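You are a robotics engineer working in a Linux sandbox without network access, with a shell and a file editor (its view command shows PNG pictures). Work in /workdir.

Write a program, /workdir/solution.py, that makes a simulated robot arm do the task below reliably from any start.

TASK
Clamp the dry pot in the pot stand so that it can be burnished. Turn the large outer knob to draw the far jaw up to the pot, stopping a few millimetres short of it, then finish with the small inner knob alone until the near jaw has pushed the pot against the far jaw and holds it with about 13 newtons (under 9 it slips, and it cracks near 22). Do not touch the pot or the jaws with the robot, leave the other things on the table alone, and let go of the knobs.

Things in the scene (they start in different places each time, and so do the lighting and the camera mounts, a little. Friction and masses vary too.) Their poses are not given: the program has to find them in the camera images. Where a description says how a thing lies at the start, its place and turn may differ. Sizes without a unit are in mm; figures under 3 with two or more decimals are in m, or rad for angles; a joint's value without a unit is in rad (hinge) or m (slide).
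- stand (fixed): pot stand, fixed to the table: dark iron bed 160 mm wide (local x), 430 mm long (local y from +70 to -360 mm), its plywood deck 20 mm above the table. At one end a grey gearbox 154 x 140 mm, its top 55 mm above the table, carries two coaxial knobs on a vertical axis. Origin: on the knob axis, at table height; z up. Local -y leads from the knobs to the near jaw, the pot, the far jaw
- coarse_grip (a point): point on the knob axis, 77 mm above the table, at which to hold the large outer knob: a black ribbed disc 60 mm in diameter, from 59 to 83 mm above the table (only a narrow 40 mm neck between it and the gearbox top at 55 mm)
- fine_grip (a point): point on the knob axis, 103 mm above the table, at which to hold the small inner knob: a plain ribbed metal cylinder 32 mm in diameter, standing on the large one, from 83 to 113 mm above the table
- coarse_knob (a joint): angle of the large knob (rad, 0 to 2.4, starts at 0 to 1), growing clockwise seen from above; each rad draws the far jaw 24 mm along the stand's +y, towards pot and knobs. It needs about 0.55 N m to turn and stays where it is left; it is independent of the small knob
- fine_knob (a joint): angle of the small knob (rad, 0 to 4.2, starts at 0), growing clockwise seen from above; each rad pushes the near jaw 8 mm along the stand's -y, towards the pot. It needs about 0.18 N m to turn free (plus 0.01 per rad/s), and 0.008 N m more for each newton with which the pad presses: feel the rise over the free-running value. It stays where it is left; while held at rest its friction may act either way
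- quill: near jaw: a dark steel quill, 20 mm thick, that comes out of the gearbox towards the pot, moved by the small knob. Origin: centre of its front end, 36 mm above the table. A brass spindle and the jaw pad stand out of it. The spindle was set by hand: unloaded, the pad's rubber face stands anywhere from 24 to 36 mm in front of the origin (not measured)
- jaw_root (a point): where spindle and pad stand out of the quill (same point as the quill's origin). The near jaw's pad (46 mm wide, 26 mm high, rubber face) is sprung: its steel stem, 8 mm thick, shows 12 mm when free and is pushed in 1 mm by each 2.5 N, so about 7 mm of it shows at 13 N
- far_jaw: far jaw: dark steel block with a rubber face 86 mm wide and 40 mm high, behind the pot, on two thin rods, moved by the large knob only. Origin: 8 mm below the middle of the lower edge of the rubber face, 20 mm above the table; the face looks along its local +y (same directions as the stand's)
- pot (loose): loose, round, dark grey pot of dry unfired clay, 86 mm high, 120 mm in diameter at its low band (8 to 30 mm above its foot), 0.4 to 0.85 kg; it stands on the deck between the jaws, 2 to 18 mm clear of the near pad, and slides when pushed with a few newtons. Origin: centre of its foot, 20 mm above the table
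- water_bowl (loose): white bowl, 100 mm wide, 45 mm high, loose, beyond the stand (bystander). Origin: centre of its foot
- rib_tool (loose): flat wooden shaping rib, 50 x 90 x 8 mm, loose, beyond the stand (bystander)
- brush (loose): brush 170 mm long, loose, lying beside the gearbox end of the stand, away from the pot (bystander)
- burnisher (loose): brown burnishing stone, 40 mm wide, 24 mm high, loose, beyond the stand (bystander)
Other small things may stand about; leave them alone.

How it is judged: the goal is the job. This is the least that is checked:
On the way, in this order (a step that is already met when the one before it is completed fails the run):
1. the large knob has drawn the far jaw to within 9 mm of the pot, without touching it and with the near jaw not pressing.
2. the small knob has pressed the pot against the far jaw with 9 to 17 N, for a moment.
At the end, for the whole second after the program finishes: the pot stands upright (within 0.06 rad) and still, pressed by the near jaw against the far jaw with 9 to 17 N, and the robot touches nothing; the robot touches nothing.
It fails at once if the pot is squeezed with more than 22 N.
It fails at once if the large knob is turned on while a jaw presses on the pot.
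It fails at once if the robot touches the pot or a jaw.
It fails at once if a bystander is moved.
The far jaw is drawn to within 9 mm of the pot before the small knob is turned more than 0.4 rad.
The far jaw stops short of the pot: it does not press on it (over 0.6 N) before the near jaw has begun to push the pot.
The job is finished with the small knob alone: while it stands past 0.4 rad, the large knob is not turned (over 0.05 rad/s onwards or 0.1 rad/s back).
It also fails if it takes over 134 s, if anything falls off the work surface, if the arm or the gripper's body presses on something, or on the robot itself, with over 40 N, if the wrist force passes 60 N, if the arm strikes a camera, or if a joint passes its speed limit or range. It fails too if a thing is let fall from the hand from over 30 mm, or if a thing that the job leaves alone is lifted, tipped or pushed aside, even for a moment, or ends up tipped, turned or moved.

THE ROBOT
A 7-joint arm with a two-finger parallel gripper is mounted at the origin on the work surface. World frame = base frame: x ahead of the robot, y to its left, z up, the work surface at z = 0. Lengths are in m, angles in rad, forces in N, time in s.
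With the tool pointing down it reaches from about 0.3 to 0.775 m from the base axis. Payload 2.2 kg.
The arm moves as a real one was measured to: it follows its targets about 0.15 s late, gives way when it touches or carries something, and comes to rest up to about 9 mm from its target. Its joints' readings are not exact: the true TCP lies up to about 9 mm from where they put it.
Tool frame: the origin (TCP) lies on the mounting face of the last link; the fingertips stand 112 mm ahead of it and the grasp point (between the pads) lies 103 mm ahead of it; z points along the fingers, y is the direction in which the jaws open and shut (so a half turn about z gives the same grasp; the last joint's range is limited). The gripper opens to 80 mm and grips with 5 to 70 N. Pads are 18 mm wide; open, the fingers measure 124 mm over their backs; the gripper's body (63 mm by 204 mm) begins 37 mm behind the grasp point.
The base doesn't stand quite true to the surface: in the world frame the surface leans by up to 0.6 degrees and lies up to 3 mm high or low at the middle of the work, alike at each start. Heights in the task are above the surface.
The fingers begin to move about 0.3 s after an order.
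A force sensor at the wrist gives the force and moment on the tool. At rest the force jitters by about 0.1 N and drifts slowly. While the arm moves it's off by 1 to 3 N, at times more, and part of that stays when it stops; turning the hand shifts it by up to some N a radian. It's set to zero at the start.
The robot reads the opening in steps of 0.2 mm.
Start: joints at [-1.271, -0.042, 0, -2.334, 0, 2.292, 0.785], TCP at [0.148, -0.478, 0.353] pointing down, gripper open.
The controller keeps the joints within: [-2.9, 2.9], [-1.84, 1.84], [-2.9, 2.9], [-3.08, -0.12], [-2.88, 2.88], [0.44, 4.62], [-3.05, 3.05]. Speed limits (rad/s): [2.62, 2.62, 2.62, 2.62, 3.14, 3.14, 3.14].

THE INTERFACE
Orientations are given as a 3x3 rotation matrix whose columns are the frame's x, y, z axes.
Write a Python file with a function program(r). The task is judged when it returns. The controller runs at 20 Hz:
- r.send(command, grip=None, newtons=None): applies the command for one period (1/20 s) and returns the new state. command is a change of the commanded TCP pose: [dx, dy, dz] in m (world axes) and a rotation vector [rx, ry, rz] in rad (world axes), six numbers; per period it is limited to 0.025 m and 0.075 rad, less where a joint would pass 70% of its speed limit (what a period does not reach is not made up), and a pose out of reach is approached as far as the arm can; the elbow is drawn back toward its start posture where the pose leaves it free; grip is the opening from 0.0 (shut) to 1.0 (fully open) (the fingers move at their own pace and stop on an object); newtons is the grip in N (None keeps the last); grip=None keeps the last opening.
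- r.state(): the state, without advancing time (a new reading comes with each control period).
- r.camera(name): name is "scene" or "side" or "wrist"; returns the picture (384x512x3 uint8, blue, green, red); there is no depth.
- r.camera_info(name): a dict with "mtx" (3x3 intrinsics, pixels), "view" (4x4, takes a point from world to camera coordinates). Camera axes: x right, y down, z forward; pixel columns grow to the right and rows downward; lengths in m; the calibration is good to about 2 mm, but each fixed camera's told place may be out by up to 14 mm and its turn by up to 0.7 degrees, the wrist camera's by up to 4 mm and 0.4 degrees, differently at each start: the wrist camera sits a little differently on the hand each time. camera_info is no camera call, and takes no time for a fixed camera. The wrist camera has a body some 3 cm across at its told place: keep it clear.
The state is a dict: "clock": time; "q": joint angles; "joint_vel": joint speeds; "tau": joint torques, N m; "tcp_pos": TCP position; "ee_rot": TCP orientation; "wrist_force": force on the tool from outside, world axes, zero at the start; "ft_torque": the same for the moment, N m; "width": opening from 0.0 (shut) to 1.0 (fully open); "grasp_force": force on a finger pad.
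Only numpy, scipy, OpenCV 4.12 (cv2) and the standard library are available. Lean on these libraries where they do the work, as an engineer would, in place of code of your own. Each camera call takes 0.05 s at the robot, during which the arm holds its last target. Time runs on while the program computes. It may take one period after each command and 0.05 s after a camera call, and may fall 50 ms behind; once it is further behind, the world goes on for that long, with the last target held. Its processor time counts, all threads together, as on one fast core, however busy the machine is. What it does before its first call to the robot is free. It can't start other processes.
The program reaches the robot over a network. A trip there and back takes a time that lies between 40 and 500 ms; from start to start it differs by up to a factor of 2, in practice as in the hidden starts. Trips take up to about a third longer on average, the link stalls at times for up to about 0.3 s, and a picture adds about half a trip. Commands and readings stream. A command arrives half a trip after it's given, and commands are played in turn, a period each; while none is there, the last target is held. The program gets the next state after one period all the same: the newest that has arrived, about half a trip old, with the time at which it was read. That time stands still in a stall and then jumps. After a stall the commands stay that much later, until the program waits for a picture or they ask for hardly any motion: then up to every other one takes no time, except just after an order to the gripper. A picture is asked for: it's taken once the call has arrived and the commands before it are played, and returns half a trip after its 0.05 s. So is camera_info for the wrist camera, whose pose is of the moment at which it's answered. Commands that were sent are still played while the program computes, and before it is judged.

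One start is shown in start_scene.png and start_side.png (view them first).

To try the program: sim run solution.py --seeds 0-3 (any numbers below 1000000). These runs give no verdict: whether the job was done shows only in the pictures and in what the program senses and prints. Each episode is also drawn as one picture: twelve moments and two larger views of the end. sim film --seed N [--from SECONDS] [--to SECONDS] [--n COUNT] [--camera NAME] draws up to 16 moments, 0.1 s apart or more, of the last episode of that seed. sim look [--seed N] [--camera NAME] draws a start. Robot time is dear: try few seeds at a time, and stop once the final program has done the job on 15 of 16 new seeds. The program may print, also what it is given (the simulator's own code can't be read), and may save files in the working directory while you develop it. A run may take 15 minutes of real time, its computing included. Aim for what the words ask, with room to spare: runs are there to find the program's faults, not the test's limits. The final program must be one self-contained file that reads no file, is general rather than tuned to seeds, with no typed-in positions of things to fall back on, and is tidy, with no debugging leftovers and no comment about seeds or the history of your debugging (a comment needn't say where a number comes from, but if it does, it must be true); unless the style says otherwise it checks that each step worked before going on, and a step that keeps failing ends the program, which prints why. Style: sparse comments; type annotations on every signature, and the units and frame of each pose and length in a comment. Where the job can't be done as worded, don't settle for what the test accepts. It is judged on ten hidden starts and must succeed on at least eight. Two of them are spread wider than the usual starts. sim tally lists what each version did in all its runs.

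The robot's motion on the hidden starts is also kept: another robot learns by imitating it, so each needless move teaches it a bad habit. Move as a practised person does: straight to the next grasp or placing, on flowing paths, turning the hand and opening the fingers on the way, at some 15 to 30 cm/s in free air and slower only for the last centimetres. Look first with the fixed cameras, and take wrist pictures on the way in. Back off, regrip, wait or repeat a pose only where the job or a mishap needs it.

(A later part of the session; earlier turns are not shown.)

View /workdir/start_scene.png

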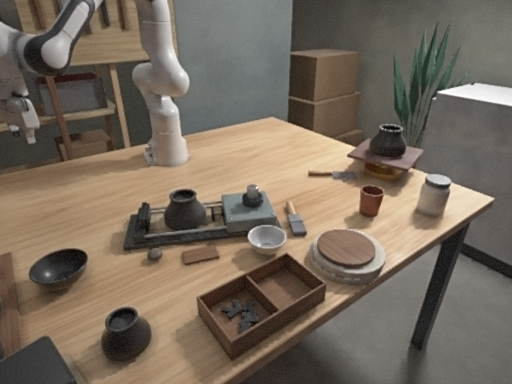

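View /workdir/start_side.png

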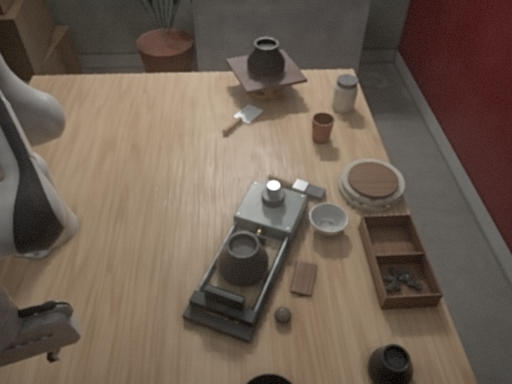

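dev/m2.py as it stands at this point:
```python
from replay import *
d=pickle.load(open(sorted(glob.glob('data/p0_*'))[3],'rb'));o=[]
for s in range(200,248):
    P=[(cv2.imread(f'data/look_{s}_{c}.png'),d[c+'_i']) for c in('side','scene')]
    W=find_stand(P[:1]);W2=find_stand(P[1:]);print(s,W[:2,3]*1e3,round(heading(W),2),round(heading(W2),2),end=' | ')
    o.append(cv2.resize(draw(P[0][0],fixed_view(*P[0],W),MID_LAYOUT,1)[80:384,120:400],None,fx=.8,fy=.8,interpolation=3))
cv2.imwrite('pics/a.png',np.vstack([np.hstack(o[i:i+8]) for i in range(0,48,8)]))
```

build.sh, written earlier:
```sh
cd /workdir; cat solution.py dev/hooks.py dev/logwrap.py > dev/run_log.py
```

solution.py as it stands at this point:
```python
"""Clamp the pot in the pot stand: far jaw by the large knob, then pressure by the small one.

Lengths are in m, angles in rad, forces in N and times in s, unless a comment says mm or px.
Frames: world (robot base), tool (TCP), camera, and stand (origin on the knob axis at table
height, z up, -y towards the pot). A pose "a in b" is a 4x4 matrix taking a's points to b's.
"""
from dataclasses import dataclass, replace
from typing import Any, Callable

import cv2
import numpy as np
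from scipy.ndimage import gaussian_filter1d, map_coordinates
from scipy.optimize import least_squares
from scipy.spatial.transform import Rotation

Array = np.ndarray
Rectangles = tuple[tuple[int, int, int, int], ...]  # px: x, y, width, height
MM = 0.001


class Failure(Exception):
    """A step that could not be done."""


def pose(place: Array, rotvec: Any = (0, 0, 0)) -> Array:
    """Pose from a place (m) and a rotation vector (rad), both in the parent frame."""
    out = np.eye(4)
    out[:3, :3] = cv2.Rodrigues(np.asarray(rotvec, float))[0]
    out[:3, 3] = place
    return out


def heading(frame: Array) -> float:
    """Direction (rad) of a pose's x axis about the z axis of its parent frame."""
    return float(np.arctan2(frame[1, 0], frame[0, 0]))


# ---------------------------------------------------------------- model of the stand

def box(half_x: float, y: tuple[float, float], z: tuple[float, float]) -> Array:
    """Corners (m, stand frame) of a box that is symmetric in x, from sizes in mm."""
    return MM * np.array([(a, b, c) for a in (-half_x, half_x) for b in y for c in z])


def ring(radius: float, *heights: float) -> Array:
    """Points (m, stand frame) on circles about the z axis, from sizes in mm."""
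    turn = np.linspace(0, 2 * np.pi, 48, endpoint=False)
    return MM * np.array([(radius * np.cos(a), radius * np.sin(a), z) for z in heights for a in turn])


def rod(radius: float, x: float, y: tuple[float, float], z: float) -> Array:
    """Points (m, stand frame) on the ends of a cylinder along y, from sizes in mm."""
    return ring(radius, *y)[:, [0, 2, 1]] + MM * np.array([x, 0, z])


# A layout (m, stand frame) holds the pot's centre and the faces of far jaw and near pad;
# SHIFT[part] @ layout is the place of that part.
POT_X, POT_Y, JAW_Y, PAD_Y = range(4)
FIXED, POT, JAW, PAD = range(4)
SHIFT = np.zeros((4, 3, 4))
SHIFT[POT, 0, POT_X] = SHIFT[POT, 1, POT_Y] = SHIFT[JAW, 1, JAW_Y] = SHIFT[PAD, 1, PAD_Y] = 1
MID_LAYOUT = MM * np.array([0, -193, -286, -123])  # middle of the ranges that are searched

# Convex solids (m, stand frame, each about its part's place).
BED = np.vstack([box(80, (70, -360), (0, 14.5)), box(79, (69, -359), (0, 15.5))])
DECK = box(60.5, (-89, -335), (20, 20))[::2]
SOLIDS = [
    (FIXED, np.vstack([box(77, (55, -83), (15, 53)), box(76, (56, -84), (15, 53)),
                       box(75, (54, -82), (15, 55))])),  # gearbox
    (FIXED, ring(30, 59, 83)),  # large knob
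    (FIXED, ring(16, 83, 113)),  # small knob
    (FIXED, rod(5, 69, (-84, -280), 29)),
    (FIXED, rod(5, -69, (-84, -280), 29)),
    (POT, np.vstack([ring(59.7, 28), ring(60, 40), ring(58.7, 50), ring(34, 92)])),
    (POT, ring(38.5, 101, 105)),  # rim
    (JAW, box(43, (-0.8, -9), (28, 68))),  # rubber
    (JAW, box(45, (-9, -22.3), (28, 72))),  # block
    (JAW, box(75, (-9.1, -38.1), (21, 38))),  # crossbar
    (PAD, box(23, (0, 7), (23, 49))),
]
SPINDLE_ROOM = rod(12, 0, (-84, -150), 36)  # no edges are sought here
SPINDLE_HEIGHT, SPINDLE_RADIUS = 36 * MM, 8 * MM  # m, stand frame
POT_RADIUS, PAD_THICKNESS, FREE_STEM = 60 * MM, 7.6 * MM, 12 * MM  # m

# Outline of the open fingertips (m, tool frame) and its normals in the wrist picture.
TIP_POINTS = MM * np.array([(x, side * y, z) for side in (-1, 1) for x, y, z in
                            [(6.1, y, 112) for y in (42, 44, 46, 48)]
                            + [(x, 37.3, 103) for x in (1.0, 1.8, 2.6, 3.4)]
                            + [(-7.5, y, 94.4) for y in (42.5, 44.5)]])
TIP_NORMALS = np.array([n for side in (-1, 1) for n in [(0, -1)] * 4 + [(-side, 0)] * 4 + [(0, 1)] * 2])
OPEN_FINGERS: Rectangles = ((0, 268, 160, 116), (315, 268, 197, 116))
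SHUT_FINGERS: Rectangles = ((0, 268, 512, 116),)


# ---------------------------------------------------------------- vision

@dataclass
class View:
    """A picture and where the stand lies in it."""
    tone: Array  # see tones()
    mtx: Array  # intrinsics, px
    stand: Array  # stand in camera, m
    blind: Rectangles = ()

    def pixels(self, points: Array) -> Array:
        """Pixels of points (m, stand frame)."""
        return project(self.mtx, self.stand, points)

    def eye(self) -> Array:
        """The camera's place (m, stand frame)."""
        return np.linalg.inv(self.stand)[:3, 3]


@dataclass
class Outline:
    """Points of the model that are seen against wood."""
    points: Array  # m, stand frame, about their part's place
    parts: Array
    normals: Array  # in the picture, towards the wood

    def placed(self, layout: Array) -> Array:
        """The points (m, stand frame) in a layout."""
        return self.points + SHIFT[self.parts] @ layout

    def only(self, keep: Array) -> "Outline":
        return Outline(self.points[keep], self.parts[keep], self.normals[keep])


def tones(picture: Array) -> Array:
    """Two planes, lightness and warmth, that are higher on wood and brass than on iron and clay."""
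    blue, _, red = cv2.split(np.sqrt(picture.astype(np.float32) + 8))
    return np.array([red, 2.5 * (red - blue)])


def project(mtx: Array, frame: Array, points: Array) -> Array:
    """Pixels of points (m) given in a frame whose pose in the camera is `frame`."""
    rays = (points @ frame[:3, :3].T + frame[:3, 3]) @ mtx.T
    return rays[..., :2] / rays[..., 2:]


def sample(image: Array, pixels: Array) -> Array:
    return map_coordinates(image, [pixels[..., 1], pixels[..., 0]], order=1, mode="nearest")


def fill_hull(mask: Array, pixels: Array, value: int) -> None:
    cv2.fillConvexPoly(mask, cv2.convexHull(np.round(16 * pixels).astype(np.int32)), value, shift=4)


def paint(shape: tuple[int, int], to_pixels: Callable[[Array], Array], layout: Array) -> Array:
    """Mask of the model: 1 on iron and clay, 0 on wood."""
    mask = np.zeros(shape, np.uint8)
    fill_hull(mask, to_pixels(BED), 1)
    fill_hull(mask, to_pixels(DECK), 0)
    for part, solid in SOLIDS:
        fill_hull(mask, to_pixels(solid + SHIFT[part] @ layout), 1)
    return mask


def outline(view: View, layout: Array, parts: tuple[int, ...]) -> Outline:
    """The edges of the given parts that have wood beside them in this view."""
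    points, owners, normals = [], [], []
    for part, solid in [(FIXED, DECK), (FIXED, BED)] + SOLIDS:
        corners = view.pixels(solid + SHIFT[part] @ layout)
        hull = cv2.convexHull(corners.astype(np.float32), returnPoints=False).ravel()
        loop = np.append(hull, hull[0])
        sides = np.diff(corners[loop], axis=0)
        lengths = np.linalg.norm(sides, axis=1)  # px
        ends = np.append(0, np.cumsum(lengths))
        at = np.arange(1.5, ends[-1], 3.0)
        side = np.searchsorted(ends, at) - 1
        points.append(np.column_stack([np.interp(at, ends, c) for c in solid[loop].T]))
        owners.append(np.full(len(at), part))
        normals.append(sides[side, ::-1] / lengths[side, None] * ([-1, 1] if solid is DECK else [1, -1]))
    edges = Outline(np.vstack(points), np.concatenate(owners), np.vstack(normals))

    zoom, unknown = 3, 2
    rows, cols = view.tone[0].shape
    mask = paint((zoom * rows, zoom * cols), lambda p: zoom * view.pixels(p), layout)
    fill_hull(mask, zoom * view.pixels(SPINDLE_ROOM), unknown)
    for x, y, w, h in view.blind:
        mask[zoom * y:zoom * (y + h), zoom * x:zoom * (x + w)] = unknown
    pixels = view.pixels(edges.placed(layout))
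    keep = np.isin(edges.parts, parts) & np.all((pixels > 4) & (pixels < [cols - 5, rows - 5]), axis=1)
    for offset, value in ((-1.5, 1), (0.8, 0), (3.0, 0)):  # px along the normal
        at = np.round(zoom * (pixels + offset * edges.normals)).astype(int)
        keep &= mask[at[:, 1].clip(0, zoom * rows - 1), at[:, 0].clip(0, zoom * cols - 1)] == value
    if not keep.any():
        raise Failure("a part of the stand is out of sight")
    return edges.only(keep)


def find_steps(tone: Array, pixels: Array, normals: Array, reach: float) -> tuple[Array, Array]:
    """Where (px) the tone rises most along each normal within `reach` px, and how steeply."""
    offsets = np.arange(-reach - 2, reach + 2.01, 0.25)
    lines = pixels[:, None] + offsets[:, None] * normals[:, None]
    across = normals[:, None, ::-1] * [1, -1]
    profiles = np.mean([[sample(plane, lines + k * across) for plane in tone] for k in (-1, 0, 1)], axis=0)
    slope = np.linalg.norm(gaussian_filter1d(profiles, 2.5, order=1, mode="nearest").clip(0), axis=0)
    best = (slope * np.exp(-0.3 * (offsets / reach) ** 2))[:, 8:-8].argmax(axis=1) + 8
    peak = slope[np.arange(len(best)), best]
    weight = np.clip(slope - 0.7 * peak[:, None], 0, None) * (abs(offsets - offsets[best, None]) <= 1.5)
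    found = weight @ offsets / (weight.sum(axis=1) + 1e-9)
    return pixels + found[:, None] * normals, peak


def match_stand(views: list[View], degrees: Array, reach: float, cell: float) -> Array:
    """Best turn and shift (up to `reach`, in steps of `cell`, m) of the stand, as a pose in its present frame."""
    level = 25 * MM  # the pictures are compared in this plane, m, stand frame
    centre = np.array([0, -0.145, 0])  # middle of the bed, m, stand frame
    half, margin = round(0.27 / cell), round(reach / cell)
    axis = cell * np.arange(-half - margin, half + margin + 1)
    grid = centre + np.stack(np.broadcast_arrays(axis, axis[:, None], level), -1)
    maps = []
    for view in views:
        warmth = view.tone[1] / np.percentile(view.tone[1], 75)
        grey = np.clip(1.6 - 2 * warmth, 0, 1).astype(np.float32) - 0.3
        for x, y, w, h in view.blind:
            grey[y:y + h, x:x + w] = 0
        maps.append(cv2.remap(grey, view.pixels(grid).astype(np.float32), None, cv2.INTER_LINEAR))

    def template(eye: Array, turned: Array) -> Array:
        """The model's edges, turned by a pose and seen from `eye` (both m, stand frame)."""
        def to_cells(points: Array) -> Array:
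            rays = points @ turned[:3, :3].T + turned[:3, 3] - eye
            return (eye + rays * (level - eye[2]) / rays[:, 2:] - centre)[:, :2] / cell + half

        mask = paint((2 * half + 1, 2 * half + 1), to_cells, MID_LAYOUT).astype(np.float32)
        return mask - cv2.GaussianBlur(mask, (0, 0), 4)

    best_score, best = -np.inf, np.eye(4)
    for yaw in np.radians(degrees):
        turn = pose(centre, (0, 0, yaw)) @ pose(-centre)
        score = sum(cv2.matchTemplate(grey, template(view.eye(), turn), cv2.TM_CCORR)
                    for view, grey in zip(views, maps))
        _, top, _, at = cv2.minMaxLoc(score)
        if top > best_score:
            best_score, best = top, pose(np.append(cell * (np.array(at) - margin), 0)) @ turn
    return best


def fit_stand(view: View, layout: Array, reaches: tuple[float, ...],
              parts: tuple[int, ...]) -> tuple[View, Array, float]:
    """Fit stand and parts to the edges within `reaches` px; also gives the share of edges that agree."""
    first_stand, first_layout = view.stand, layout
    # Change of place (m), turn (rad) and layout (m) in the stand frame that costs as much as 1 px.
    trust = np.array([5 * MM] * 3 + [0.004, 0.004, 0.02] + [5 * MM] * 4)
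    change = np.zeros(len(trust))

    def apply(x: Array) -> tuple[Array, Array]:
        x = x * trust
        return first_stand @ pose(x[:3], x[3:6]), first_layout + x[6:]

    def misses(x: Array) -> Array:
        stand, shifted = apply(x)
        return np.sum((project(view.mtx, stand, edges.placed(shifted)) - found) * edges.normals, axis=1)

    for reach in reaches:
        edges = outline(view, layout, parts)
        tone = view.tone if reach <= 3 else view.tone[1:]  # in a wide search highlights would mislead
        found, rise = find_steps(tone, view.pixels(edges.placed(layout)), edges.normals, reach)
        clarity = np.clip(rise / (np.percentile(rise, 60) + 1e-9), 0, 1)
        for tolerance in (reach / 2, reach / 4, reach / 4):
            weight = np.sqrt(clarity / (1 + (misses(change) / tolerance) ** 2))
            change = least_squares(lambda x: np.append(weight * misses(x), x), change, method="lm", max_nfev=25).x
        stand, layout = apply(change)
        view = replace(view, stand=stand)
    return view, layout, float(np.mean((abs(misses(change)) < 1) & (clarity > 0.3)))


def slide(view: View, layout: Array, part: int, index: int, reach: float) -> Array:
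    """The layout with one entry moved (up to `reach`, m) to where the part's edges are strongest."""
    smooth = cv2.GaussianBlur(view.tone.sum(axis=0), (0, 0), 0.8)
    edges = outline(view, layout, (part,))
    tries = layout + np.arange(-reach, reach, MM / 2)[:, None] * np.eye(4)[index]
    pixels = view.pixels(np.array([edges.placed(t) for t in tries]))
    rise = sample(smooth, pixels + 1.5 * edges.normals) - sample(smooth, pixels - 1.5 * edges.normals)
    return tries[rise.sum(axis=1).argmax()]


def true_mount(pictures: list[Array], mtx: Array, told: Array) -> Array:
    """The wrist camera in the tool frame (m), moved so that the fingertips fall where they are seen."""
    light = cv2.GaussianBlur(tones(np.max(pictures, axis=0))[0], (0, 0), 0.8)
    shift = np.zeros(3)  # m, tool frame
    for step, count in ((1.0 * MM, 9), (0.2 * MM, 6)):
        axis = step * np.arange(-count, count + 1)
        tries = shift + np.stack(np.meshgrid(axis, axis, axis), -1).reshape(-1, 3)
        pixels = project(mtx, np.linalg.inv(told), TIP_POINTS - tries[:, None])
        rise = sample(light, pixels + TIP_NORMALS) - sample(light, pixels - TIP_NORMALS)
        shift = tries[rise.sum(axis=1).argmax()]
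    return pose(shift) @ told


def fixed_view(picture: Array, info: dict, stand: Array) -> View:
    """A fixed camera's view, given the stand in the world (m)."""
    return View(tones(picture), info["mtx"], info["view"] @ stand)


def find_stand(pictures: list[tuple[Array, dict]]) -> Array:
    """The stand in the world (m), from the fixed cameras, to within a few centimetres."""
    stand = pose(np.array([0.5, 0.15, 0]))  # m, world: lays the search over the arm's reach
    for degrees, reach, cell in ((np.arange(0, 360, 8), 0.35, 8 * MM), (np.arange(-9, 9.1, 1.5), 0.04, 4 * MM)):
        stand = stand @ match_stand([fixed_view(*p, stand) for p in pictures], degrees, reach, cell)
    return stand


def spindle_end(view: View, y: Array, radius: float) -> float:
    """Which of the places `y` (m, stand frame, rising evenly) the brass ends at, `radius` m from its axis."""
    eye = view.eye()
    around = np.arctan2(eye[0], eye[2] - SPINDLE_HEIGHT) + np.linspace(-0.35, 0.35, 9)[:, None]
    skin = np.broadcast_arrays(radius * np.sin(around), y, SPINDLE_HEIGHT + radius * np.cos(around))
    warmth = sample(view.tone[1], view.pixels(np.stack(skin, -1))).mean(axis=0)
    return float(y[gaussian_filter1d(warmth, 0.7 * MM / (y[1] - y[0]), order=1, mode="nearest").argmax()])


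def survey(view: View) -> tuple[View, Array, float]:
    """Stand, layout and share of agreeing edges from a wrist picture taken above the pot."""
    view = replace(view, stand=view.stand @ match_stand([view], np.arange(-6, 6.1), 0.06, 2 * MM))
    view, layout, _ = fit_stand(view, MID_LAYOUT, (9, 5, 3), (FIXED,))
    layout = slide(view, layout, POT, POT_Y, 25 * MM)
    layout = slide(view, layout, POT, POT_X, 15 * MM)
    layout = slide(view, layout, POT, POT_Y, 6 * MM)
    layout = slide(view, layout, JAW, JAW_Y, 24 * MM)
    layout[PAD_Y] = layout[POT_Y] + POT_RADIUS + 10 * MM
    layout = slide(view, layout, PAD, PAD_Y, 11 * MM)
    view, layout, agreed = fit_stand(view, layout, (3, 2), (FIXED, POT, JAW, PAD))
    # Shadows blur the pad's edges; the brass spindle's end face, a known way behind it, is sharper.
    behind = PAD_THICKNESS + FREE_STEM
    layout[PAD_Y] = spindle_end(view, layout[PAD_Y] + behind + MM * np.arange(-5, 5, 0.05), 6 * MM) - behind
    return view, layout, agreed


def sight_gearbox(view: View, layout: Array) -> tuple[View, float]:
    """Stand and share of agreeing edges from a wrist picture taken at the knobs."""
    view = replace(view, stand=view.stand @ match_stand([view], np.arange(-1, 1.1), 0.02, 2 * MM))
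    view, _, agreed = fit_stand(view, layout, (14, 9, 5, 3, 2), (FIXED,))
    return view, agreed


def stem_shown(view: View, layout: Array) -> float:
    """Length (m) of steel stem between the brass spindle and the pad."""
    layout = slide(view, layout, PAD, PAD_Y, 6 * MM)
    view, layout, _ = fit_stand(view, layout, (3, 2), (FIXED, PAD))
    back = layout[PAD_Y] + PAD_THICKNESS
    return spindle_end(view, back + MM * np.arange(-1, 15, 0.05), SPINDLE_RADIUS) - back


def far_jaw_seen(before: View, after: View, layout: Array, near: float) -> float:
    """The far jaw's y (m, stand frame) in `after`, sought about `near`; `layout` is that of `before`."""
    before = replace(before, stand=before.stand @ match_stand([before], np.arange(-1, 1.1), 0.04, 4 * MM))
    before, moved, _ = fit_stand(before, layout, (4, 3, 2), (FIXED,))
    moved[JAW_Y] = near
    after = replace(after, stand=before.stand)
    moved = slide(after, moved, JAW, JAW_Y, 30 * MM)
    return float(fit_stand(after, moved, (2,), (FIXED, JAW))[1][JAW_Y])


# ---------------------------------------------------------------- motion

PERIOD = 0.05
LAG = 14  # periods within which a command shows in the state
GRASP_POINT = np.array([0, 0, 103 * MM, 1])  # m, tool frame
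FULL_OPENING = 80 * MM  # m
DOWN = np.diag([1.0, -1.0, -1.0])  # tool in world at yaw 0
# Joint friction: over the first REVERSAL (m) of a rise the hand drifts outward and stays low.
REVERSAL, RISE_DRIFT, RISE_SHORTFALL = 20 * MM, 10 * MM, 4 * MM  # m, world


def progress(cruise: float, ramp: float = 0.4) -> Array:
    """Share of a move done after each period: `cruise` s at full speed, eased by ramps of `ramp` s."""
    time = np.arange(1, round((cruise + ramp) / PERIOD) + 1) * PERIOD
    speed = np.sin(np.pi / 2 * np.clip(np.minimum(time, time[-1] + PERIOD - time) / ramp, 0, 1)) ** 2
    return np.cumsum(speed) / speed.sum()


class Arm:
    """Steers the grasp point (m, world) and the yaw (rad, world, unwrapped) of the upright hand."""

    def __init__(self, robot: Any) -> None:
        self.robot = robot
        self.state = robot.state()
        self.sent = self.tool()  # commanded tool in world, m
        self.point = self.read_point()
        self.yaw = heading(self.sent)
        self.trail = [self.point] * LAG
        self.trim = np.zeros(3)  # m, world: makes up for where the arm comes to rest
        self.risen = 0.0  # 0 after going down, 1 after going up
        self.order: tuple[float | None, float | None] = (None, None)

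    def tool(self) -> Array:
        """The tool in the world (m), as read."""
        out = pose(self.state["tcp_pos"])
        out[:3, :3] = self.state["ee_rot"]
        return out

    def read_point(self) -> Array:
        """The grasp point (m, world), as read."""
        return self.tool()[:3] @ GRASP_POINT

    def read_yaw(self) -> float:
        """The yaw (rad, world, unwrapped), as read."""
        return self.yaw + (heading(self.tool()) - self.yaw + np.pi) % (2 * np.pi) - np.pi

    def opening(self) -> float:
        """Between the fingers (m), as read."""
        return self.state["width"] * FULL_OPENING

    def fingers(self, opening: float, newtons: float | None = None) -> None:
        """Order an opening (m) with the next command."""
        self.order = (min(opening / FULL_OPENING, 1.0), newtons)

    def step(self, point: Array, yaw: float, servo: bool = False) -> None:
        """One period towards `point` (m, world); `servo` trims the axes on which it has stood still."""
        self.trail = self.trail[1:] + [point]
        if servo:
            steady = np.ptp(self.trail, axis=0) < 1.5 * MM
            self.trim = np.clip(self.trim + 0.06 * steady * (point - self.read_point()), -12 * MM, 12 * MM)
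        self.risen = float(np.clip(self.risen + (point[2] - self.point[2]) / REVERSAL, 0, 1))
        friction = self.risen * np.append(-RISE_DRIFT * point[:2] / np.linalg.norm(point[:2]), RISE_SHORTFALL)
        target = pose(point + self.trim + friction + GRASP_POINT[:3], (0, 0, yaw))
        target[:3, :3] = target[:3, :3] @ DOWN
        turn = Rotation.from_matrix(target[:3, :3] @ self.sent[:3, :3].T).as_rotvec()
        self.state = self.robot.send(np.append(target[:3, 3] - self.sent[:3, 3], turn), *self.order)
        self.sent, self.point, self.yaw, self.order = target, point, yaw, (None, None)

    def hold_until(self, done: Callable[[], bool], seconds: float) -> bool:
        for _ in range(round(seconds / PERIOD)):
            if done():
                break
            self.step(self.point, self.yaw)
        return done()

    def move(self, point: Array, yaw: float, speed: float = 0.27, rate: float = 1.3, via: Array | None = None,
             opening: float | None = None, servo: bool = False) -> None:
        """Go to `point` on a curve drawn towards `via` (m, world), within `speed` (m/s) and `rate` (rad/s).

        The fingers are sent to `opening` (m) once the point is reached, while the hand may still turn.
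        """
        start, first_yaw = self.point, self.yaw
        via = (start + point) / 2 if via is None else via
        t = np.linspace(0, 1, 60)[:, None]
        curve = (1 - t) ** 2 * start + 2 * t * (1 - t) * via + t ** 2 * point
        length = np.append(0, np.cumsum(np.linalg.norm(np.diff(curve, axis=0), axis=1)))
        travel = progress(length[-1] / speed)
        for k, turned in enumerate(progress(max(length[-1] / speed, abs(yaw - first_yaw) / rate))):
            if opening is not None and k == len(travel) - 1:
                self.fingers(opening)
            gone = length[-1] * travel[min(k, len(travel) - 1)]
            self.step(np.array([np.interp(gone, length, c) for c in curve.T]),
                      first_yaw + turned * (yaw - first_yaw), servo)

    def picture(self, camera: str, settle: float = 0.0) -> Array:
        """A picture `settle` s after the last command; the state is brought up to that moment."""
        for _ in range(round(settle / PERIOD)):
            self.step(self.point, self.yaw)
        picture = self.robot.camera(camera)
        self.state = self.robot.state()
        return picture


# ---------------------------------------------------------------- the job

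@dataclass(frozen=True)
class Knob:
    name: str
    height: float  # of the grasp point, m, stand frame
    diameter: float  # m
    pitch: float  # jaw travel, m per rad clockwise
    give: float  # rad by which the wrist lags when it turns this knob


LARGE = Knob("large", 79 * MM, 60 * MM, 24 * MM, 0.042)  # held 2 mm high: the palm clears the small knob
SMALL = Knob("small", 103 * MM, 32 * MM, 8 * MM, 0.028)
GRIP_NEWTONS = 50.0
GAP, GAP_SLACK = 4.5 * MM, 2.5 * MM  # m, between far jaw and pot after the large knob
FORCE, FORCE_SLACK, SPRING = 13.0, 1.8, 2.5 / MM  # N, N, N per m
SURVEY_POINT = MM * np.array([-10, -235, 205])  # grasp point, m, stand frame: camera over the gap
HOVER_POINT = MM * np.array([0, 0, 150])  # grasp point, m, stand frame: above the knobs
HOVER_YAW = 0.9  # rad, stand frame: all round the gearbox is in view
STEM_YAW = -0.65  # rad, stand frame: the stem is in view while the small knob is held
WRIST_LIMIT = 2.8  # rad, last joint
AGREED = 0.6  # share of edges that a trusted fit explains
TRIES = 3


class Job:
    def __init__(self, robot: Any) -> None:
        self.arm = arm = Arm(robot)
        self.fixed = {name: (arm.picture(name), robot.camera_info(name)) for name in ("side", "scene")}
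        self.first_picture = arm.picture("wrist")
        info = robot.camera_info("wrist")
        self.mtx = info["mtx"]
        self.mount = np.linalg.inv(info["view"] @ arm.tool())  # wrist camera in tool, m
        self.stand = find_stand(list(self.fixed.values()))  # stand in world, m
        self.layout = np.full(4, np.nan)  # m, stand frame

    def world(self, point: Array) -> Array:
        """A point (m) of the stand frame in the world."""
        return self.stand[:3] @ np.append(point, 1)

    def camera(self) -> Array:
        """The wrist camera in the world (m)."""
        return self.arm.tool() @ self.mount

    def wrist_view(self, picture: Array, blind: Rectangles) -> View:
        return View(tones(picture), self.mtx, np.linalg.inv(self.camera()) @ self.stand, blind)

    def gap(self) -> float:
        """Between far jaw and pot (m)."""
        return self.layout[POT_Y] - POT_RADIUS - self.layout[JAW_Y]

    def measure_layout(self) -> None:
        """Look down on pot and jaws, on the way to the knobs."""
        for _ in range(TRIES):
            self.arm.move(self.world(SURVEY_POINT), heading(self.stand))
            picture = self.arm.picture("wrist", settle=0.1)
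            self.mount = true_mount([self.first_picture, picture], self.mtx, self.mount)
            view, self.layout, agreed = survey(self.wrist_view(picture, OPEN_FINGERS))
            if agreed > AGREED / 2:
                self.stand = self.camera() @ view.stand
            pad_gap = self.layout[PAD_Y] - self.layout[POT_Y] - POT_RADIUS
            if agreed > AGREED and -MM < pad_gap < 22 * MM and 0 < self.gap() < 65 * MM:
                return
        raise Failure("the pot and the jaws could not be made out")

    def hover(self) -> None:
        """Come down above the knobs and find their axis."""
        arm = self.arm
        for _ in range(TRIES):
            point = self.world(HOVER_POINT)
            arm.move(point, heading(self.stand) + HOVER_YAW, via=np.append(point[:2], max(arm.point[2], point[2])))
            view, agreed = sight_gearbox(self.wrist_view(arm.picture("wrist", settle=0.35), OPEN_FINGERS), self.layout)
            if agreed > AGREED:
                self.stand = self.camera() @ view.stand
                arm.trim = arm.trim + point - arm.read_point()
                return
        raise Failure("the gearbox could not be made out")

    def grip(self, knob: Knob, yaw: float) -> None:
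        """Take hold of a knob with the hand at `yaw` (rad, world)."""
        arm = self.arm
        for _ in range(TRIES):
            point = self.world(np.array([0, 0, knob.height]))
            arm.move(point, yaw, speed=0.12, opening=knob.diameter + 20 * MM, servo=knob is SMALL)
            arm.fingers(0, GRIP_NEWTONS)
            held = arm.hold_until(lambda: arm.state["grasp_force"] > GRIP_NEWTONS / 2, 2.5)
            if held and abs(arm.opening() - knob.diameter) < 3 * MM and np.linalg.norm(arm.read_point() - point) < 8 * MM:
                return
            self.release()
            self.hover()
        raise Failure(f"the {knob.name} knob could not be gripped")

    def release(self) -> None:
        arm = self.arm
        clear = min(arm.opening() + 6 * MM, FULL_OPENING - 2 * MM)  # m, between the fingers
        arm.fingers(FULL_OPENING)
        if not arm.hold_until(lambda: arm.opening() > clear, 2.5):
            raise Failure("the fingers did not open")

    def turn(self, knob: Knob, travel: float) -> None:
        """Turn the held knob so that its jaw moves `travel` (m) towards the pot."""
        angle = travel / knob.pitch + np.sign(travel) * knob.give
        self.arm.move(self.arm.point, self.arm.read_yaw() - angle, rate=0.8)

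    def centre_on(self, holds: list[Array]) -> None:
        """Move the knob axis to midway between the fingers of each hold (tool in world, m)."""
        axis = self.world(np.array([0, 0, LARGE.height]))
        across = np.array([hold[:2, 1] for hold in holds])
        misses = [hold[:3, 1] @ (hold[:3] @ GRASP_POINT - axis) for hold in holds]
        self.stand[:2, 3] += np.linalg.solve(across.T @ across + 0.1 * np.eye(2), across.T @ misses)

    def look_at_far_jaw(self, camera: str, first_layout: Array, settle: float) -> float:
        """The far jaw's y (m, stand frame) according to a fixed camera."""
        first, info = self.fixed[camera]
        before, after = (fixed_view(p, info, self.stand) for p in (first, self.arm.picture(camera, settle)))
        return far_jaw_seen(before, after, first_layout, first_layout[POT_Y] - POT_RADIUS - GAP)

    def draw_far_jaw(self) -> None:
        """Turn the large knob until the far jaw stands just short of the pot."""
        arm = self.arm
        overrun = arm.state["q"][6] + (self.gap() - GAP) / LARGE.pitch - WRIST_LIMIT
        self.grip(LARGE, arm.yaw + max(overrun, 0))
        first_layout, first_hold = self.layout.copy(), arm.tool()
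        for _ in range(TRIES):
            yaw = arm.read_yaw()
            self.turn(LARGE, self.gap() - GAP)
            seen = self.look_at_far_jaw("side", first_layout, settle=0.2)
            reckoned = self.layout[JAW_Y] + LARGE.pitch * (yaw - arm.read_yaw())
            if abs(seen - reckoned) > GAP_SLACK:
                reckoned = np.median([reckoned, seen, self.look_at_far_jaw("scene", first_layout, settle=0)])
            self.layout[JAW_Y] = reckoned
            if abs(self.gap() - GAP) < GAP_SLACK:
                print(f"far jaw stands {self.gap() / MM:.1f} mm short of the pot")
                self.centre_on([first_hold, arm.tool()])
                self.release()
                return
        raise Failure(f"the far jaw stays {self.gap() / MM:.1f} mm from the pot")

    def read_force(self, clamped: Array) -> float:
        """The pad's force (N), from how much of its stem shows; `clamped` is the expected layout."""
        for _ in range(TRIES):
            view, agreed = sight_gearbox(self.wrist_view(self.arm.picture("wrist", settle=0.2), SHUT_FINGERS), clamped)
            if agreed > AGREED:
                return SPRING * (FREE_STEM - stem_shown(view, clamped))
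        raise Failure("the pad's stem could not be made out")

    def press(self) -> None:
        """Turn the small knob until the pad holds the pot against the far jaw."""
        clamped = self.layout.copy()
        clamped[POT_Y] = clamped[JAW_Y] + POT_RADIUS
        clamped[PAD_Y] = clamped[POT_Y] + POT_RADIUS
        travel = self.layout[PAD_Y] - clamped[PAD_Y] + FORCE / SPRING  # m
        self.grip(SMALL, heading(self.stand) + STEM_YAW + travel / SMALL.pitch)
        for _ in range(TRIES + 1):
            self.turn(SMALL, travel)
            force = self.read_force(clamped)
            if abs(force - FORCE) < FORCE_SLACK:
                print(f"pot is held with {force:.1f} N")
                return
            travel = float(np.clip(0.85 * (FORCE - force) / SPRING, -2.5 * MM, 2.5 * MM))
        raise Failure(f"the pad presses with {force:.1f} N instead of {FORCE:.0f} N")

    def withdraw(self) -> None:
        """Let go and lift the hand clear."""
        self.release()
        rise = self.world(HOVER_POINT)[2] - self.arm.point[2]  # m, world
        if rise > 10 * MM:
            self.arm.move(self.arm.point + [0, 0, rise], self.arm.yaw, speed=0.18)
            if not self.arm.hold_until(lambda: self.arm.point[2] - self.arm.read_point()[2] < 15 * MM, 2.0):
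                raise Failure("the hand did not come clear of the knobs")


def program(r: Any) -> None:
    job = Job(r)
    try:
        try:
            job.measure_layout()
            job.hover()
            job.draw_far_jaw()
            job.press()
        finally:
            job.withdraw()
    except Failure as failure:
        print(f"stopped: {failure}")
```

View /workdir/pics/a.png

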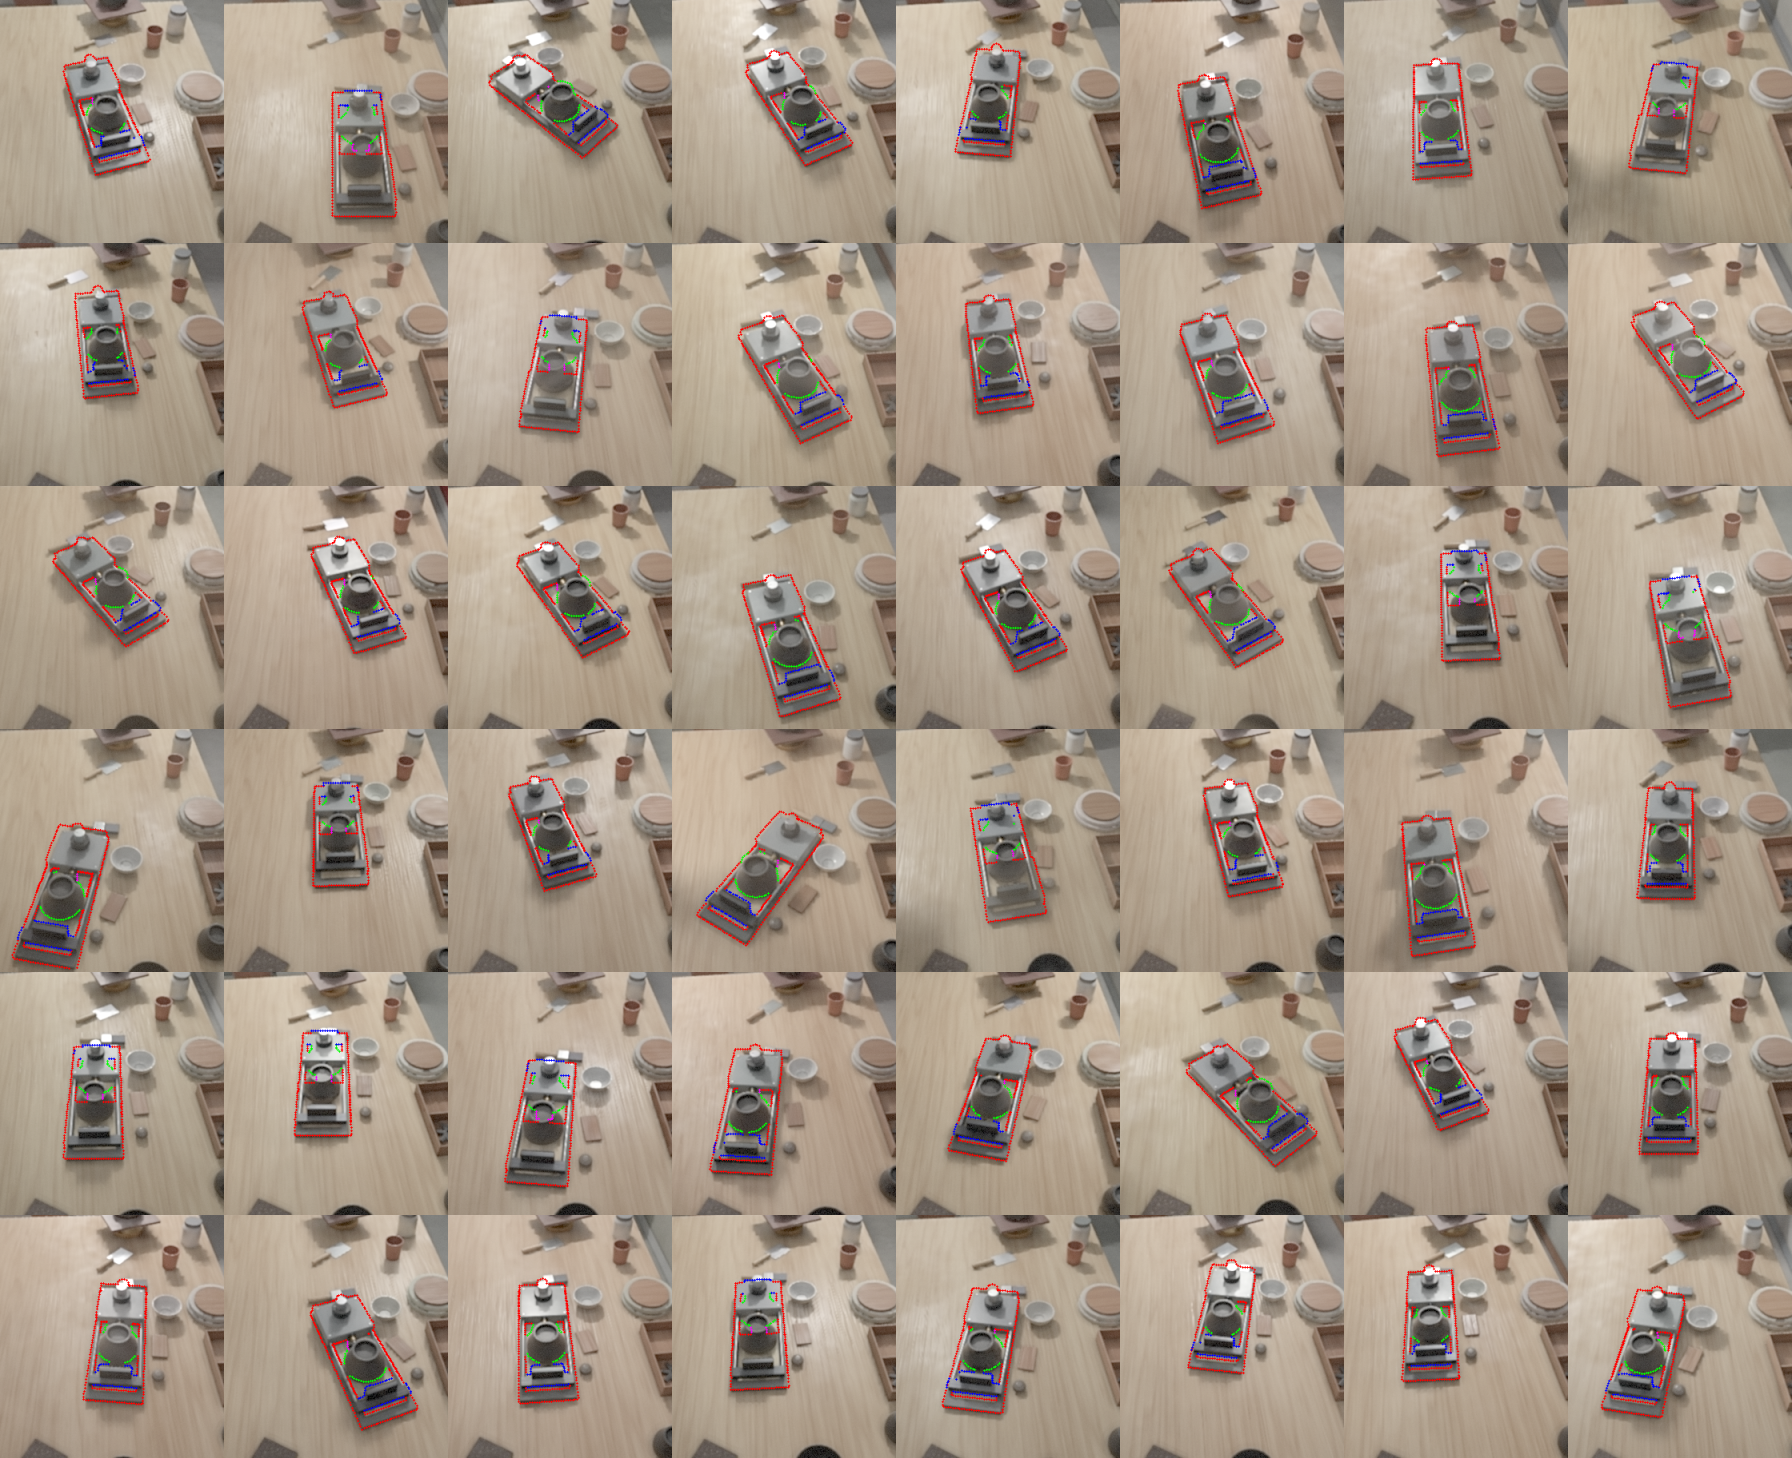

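```bash
cd /workdir; python3 - <<'E'
s=open('solution.py').read()
s=s.replace("((np.arange(0, 360, 8), 0.35, 8 * MM)","((np.arange(-88, 89, 4), 0.35, 8 * MM)")
s=s.replace('''from the fixed cameras, to within a few centimetres."""''','''from the fixed cameras, to within a few centimetres.

    Only turns with the gearbox end to the robot's left are sought: from afar the two ends look alike.
    """''')
open('solution.py','w').write(s)
E
python3 dev/m2.py; echo; sh dev/build.sh; for s in 202 224 227 237 230 201; do sim run dev/run_log.py --seeds $s | grep -v -e '^1 run' -e printed; done
```

```text
200 [469.5 156.4] 0.18 0.17 | 201 [597.9   5.1] -0.1 -0.11 | 202 [404.2 159.1] 0.7 0.7 | 203 [515.8 169.5] 0.35 0.32 | 204 [510.2 211.7] -0.21 -0.18 | 205 [445.   60.1] 0.14 0.21 | 206 [475.8 138. ] -0.03 -0.06 | 207 [521.3 150.9] -0.21 -0.25 | 208 [500.2 218. ] 0.03 -0.03 | 209 [520.6 184.6] 0.17 0.12 | 210 [549.   94.1] -0.24 -0.25 | 211 [484.   65.5] 0.38 0.31 | 212 [478.4 165.9] 0.07 0.05 | 213 [455.7  75. ] 0.24 0.13 | 214 [516.2  38. ] 0.03 -0.04 | 215 [477.4 135.8] 0.42 0.36 | 216 [442.  177.5] 0.51 0.49 | 217 [554.2 170. ] 0.24 0.28 | 218 [495.  148.2] 0.42 0.38 | 219 [489.6  -4.4] 0.18 0.16 | 220 [480.7 111. ] 0.32 0.31 | 221 [427.3 118.8] 0.46 0.42 | 222 [566.1 138.2] -0.04 -0.03 | 223 [514.4   9.1] 0.1 0.1 | 224 [421.9 -22.2] -0.28 -0.31 | 225 [550.1 197.6] -0.07 -0.04 | 226 [459.  198.1] 0.24 0.24 | 227 [546.1  12.7] -0.63 -0.7 | 228 [498.2  89.7] 0.07 0.03 | 229 [535.5 173.6] 0.11 0.12 | 230 [441.9  10.2] 0.04 0.14 | 231 [507.9 161.1] -0.11 -0.3 | 232 [485.3 101.6] -0.1 -0.1 | 233 [505.  177.6] -0.11 -0.1 | 234 [503.7  23.1] -0.21 -0.18 | 235 [443.4  72.1] -0.17 -0.28 | 236 [526.5 107.4] -0.31 -0.2 | 237 [489.3  60.6] 0.56 0.58 | 238 [425.7 207.9] 0.32 0.31 | 239 [511.9 121.7] -0.11 -0.07 | 240 [570.3  98.7] -0.18 -0.14 | 241 [547.   30.1] 0.24 0.24 | 242 [479.8 110. ] -0.03 -0.14 | 243 [454.  145.6] -0.04 -0.1 | 244 [485.8  82. ] -0.24 -0.28 | 245 [544.8 203.4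] -0.23 -0.3 | 246 [454.3 182.1] -0.04 -0.1 | 247 [460.5  74.5] -0.25 -0.35 | 
seed 202: ran (23.79 s, 0.58 s of it while the program computed)
  peaks (forces smoothed over 0.04 s; joint_speed as a share of its limit): {'wrist_N': 14.26, 'joint_speed': 0.4}
          survey 0.92
      5.4 measure_layout [430.3 153.2   3.4] 0.68 [  -1.7 -193.6 -283.1 -123.7] gap 29.5
          sight_gearbox 0.9
      7.7 hover [432.3 165.4   6.4] trim [ 3.3  1.3 -1.2]
      9.7 grip err(tool) [-0.9  0.7  0.3] trim [ 3.3  1.3 -1.2] w 59.1 q7 -0.36
     12.2 look_at_far_jaw gap 3.9
    far jaw stands 4.5 mm short of the pot
     12.2 centre_on [433.  165.5   6.4]
     15.8 grip err(tool) [ 0.9 -0.9  0.6] trim [5.4 0.6 0.1] w 31.2 q7 -1.29
          sight_gearbox 0.79
          stem_shown 6.85
    pot is held with 12.9 N
    key 57758447
seed 202 drawn, picture: /workdir/pics/film_24_202.png
seed 224: ran (26.94 s, 0.71 s of it while the program computed)
  peaks (forces smoothed over 0.04 s; joint_speed as a share of its limit): {'wrist_N': 13.83, 'joint_speed': 0.41}
          survey 0.93
      4.6 measure_layout [425.2 -44.8   2.4] -0.24 [   2.3 -193.3 -285.5 -120.1] gap 32.3
          sight_gearbox 0.86
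      7.3 hover [432.7 -43.4   5.4] trim [ 3.4 -1.4 -0.2]
      9.4 grip err(tool) [-1.3  0.4 -0.8] trim [ 3.4 -1.4 -0.2] w 58.9 q7 0.07
     12.3 look_at_far_jaw gap 6.5
    far jaw stands 4.4 mm short of the pot
     12.3 centre_on [432.7 -43.9   5.4]
     16.6 grip err(tool) [ 0.4 -1.1 -0. ] trim [ 5.3 -2.7  1.5] w 31.2 q7 -1.25
          sight_gearbox 0.85
          stem_shown 8.05
          sight_gearbox 0.86
          stem_shown 6.9
    pot is held with 12.7 N
    key 56754915
seed 224 drawn, picture: /workdir/pics/film_25_224.png
seed 227: ran (25.22 s, 0.55 s of it while the program computed)
  peaks (forces smoothed over 0.04 s; joint_speed as a share of its limit): {'wrist_N': 10.41, 'joint_speed': 0.38}
          survey 0.92
      5.3 measure_layout [553.4   5.    2.6] -0.61 [   3.1 -194.7 -285.6 -127.1] gap 30.9
          sight_gearbox 0.89
      8.2 hover [557.1   5.7   6.7] trim [ 2.6 -0.1  2.4]
     10.3 grip err(tool) [-2.3 -0.6 -3. ] trim [ 2.6 -0.1  2.4] w 58.9 q7 0.61
     13.2 look_at_far_jaw gap 3.6
    far jaw stands 4.4 mm short of the pot
     13.2 centre_on [557.2   6.3   6.7]
     16.9 grip err(tool) [-1.8 -0.7 -3.6] trim [ 4.8 -0.8  0.7] w 31.2 q7 -0.03
          sight_gearbox 0.88
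          stem_shown 6.8
    pot is held with 13.0 N
    key 57806719
seed 227 drawn, picture: /workdir/pics/film_26_227.png
seed 237: ran (22.82 s, 0.57 s of it while the program computed)
  peaks (forces smoothed over 0.04 s; joint_speed as a share of its limit): {'wrist_N': 13.9, 'joint_speed': 0.39}
          survey 0.92
      4.8 measure_layout [472.   19.9   3.9] 0.58 [   2.8 -195.7 -281.8 -125.7] gap 26.0
          sight_gearbox 0.81
      7.1 hover [478.8  32.8   6.3] trim [ 3.1  0.4 -0.8]
      9.2 grip err(tool) [-0.4  1.3 -0.3] trim [ 3.1  0.4 -0.8] w 59.1 q7 -0.56
     11.5 look_at_far_jaw gap 3.6
    far jaw stands 4.5 mm short of the pot
     11.5 centre_on [480.   31.9   6.3]
     15.1 grip err(tool) [ 2.3 -1.2 -0.6] trim [ 4.9 -1.3 -0.4] w 31.2 q7 -1.49
          sight_gearbox 0.78
          stem_shown 7.25
    pot is held with 11.9 N
    key 59091469
seed 237 drawn, picture: /workdir/pics/film_27_237.png
seed 230: ran (25.92 s, 0.57 s of it while the program computed)
  peaks (forces smoothed over 0.04 s; joint_speed as a share of its limit): {'wrist_N': 14.71, 'joint_speed': 0.41}
          survey 0.87
      5.0 measure_layout [413.4   7.7  -0.3] 0.12 [  -0.7 -192.  -280.8 -118.6] gap 28.8
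          sight_gearbox 0.92
      7.7 hover [420.7  12.9   4. ] trim [ 3.8 -0.9 -0.3]
      9.9 grip err(tool) [-1.3  1.8 -0.4] trim [ 3.8 -0.9 -0.3] w 59.1 q7 -0.17
     12.7 look_at_far_jaw gap 3.9
    far jaw stands 4.4 mm short of the pot
     12.7 centre_on [422.4  12.5   4. ]
     17.0 grip err(tool) [ 1.  -0.8 -0.2] trim [ 5.7 -1.9  1.2] w 31.2 q7 -1.51
          sight_gearbox 0.83
          stem_shown 6.6
    pot is held with 13.5 N
    key 59766736
seed 230 drawn, picture: /workdir/pics/film_28_230.png
seed 201: ran (22.89 s, 0.56 s of it while the program computed)
  peaks (forces smoothed over 0.04 s; joint_speed as a share of its limit): {'wrist_N': 12.31, 'joint_speed': 0.39}
          survey 0.92
      4.3 measure_layout [582.2  -7.8   0.9] -0.04 [   1.6 -193.5 -295.7 -123.7] gap 42.2
          sight_gearbox 0.87
      6.6 hover [589.1  -1.2   5.6] trim [3.8 0.1 1.2]
      8.5 grip err(tool) [-1.2 -0.8 -1.6] trim [3.8 0.1 1.2] w 59.1 q7 0.03
     11.5 look_at_far_jaw gap 4.6
    far jaw stands 4.4 mm short of the pot
     11.5 centre_on [589.5   0.5   5.6]
     15.4 grip err(tool) [-0.4 -1.3 -4. ] trim [ 6. -1. -1.] w 31.2 q7 -0.83
          sight_gearbox 0.74
          stem_shown 7.4
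    pot is held with 11.5 N
    key 62707428
seed 201 drawn, picture: /workdir/pics/film_29_201.png
```

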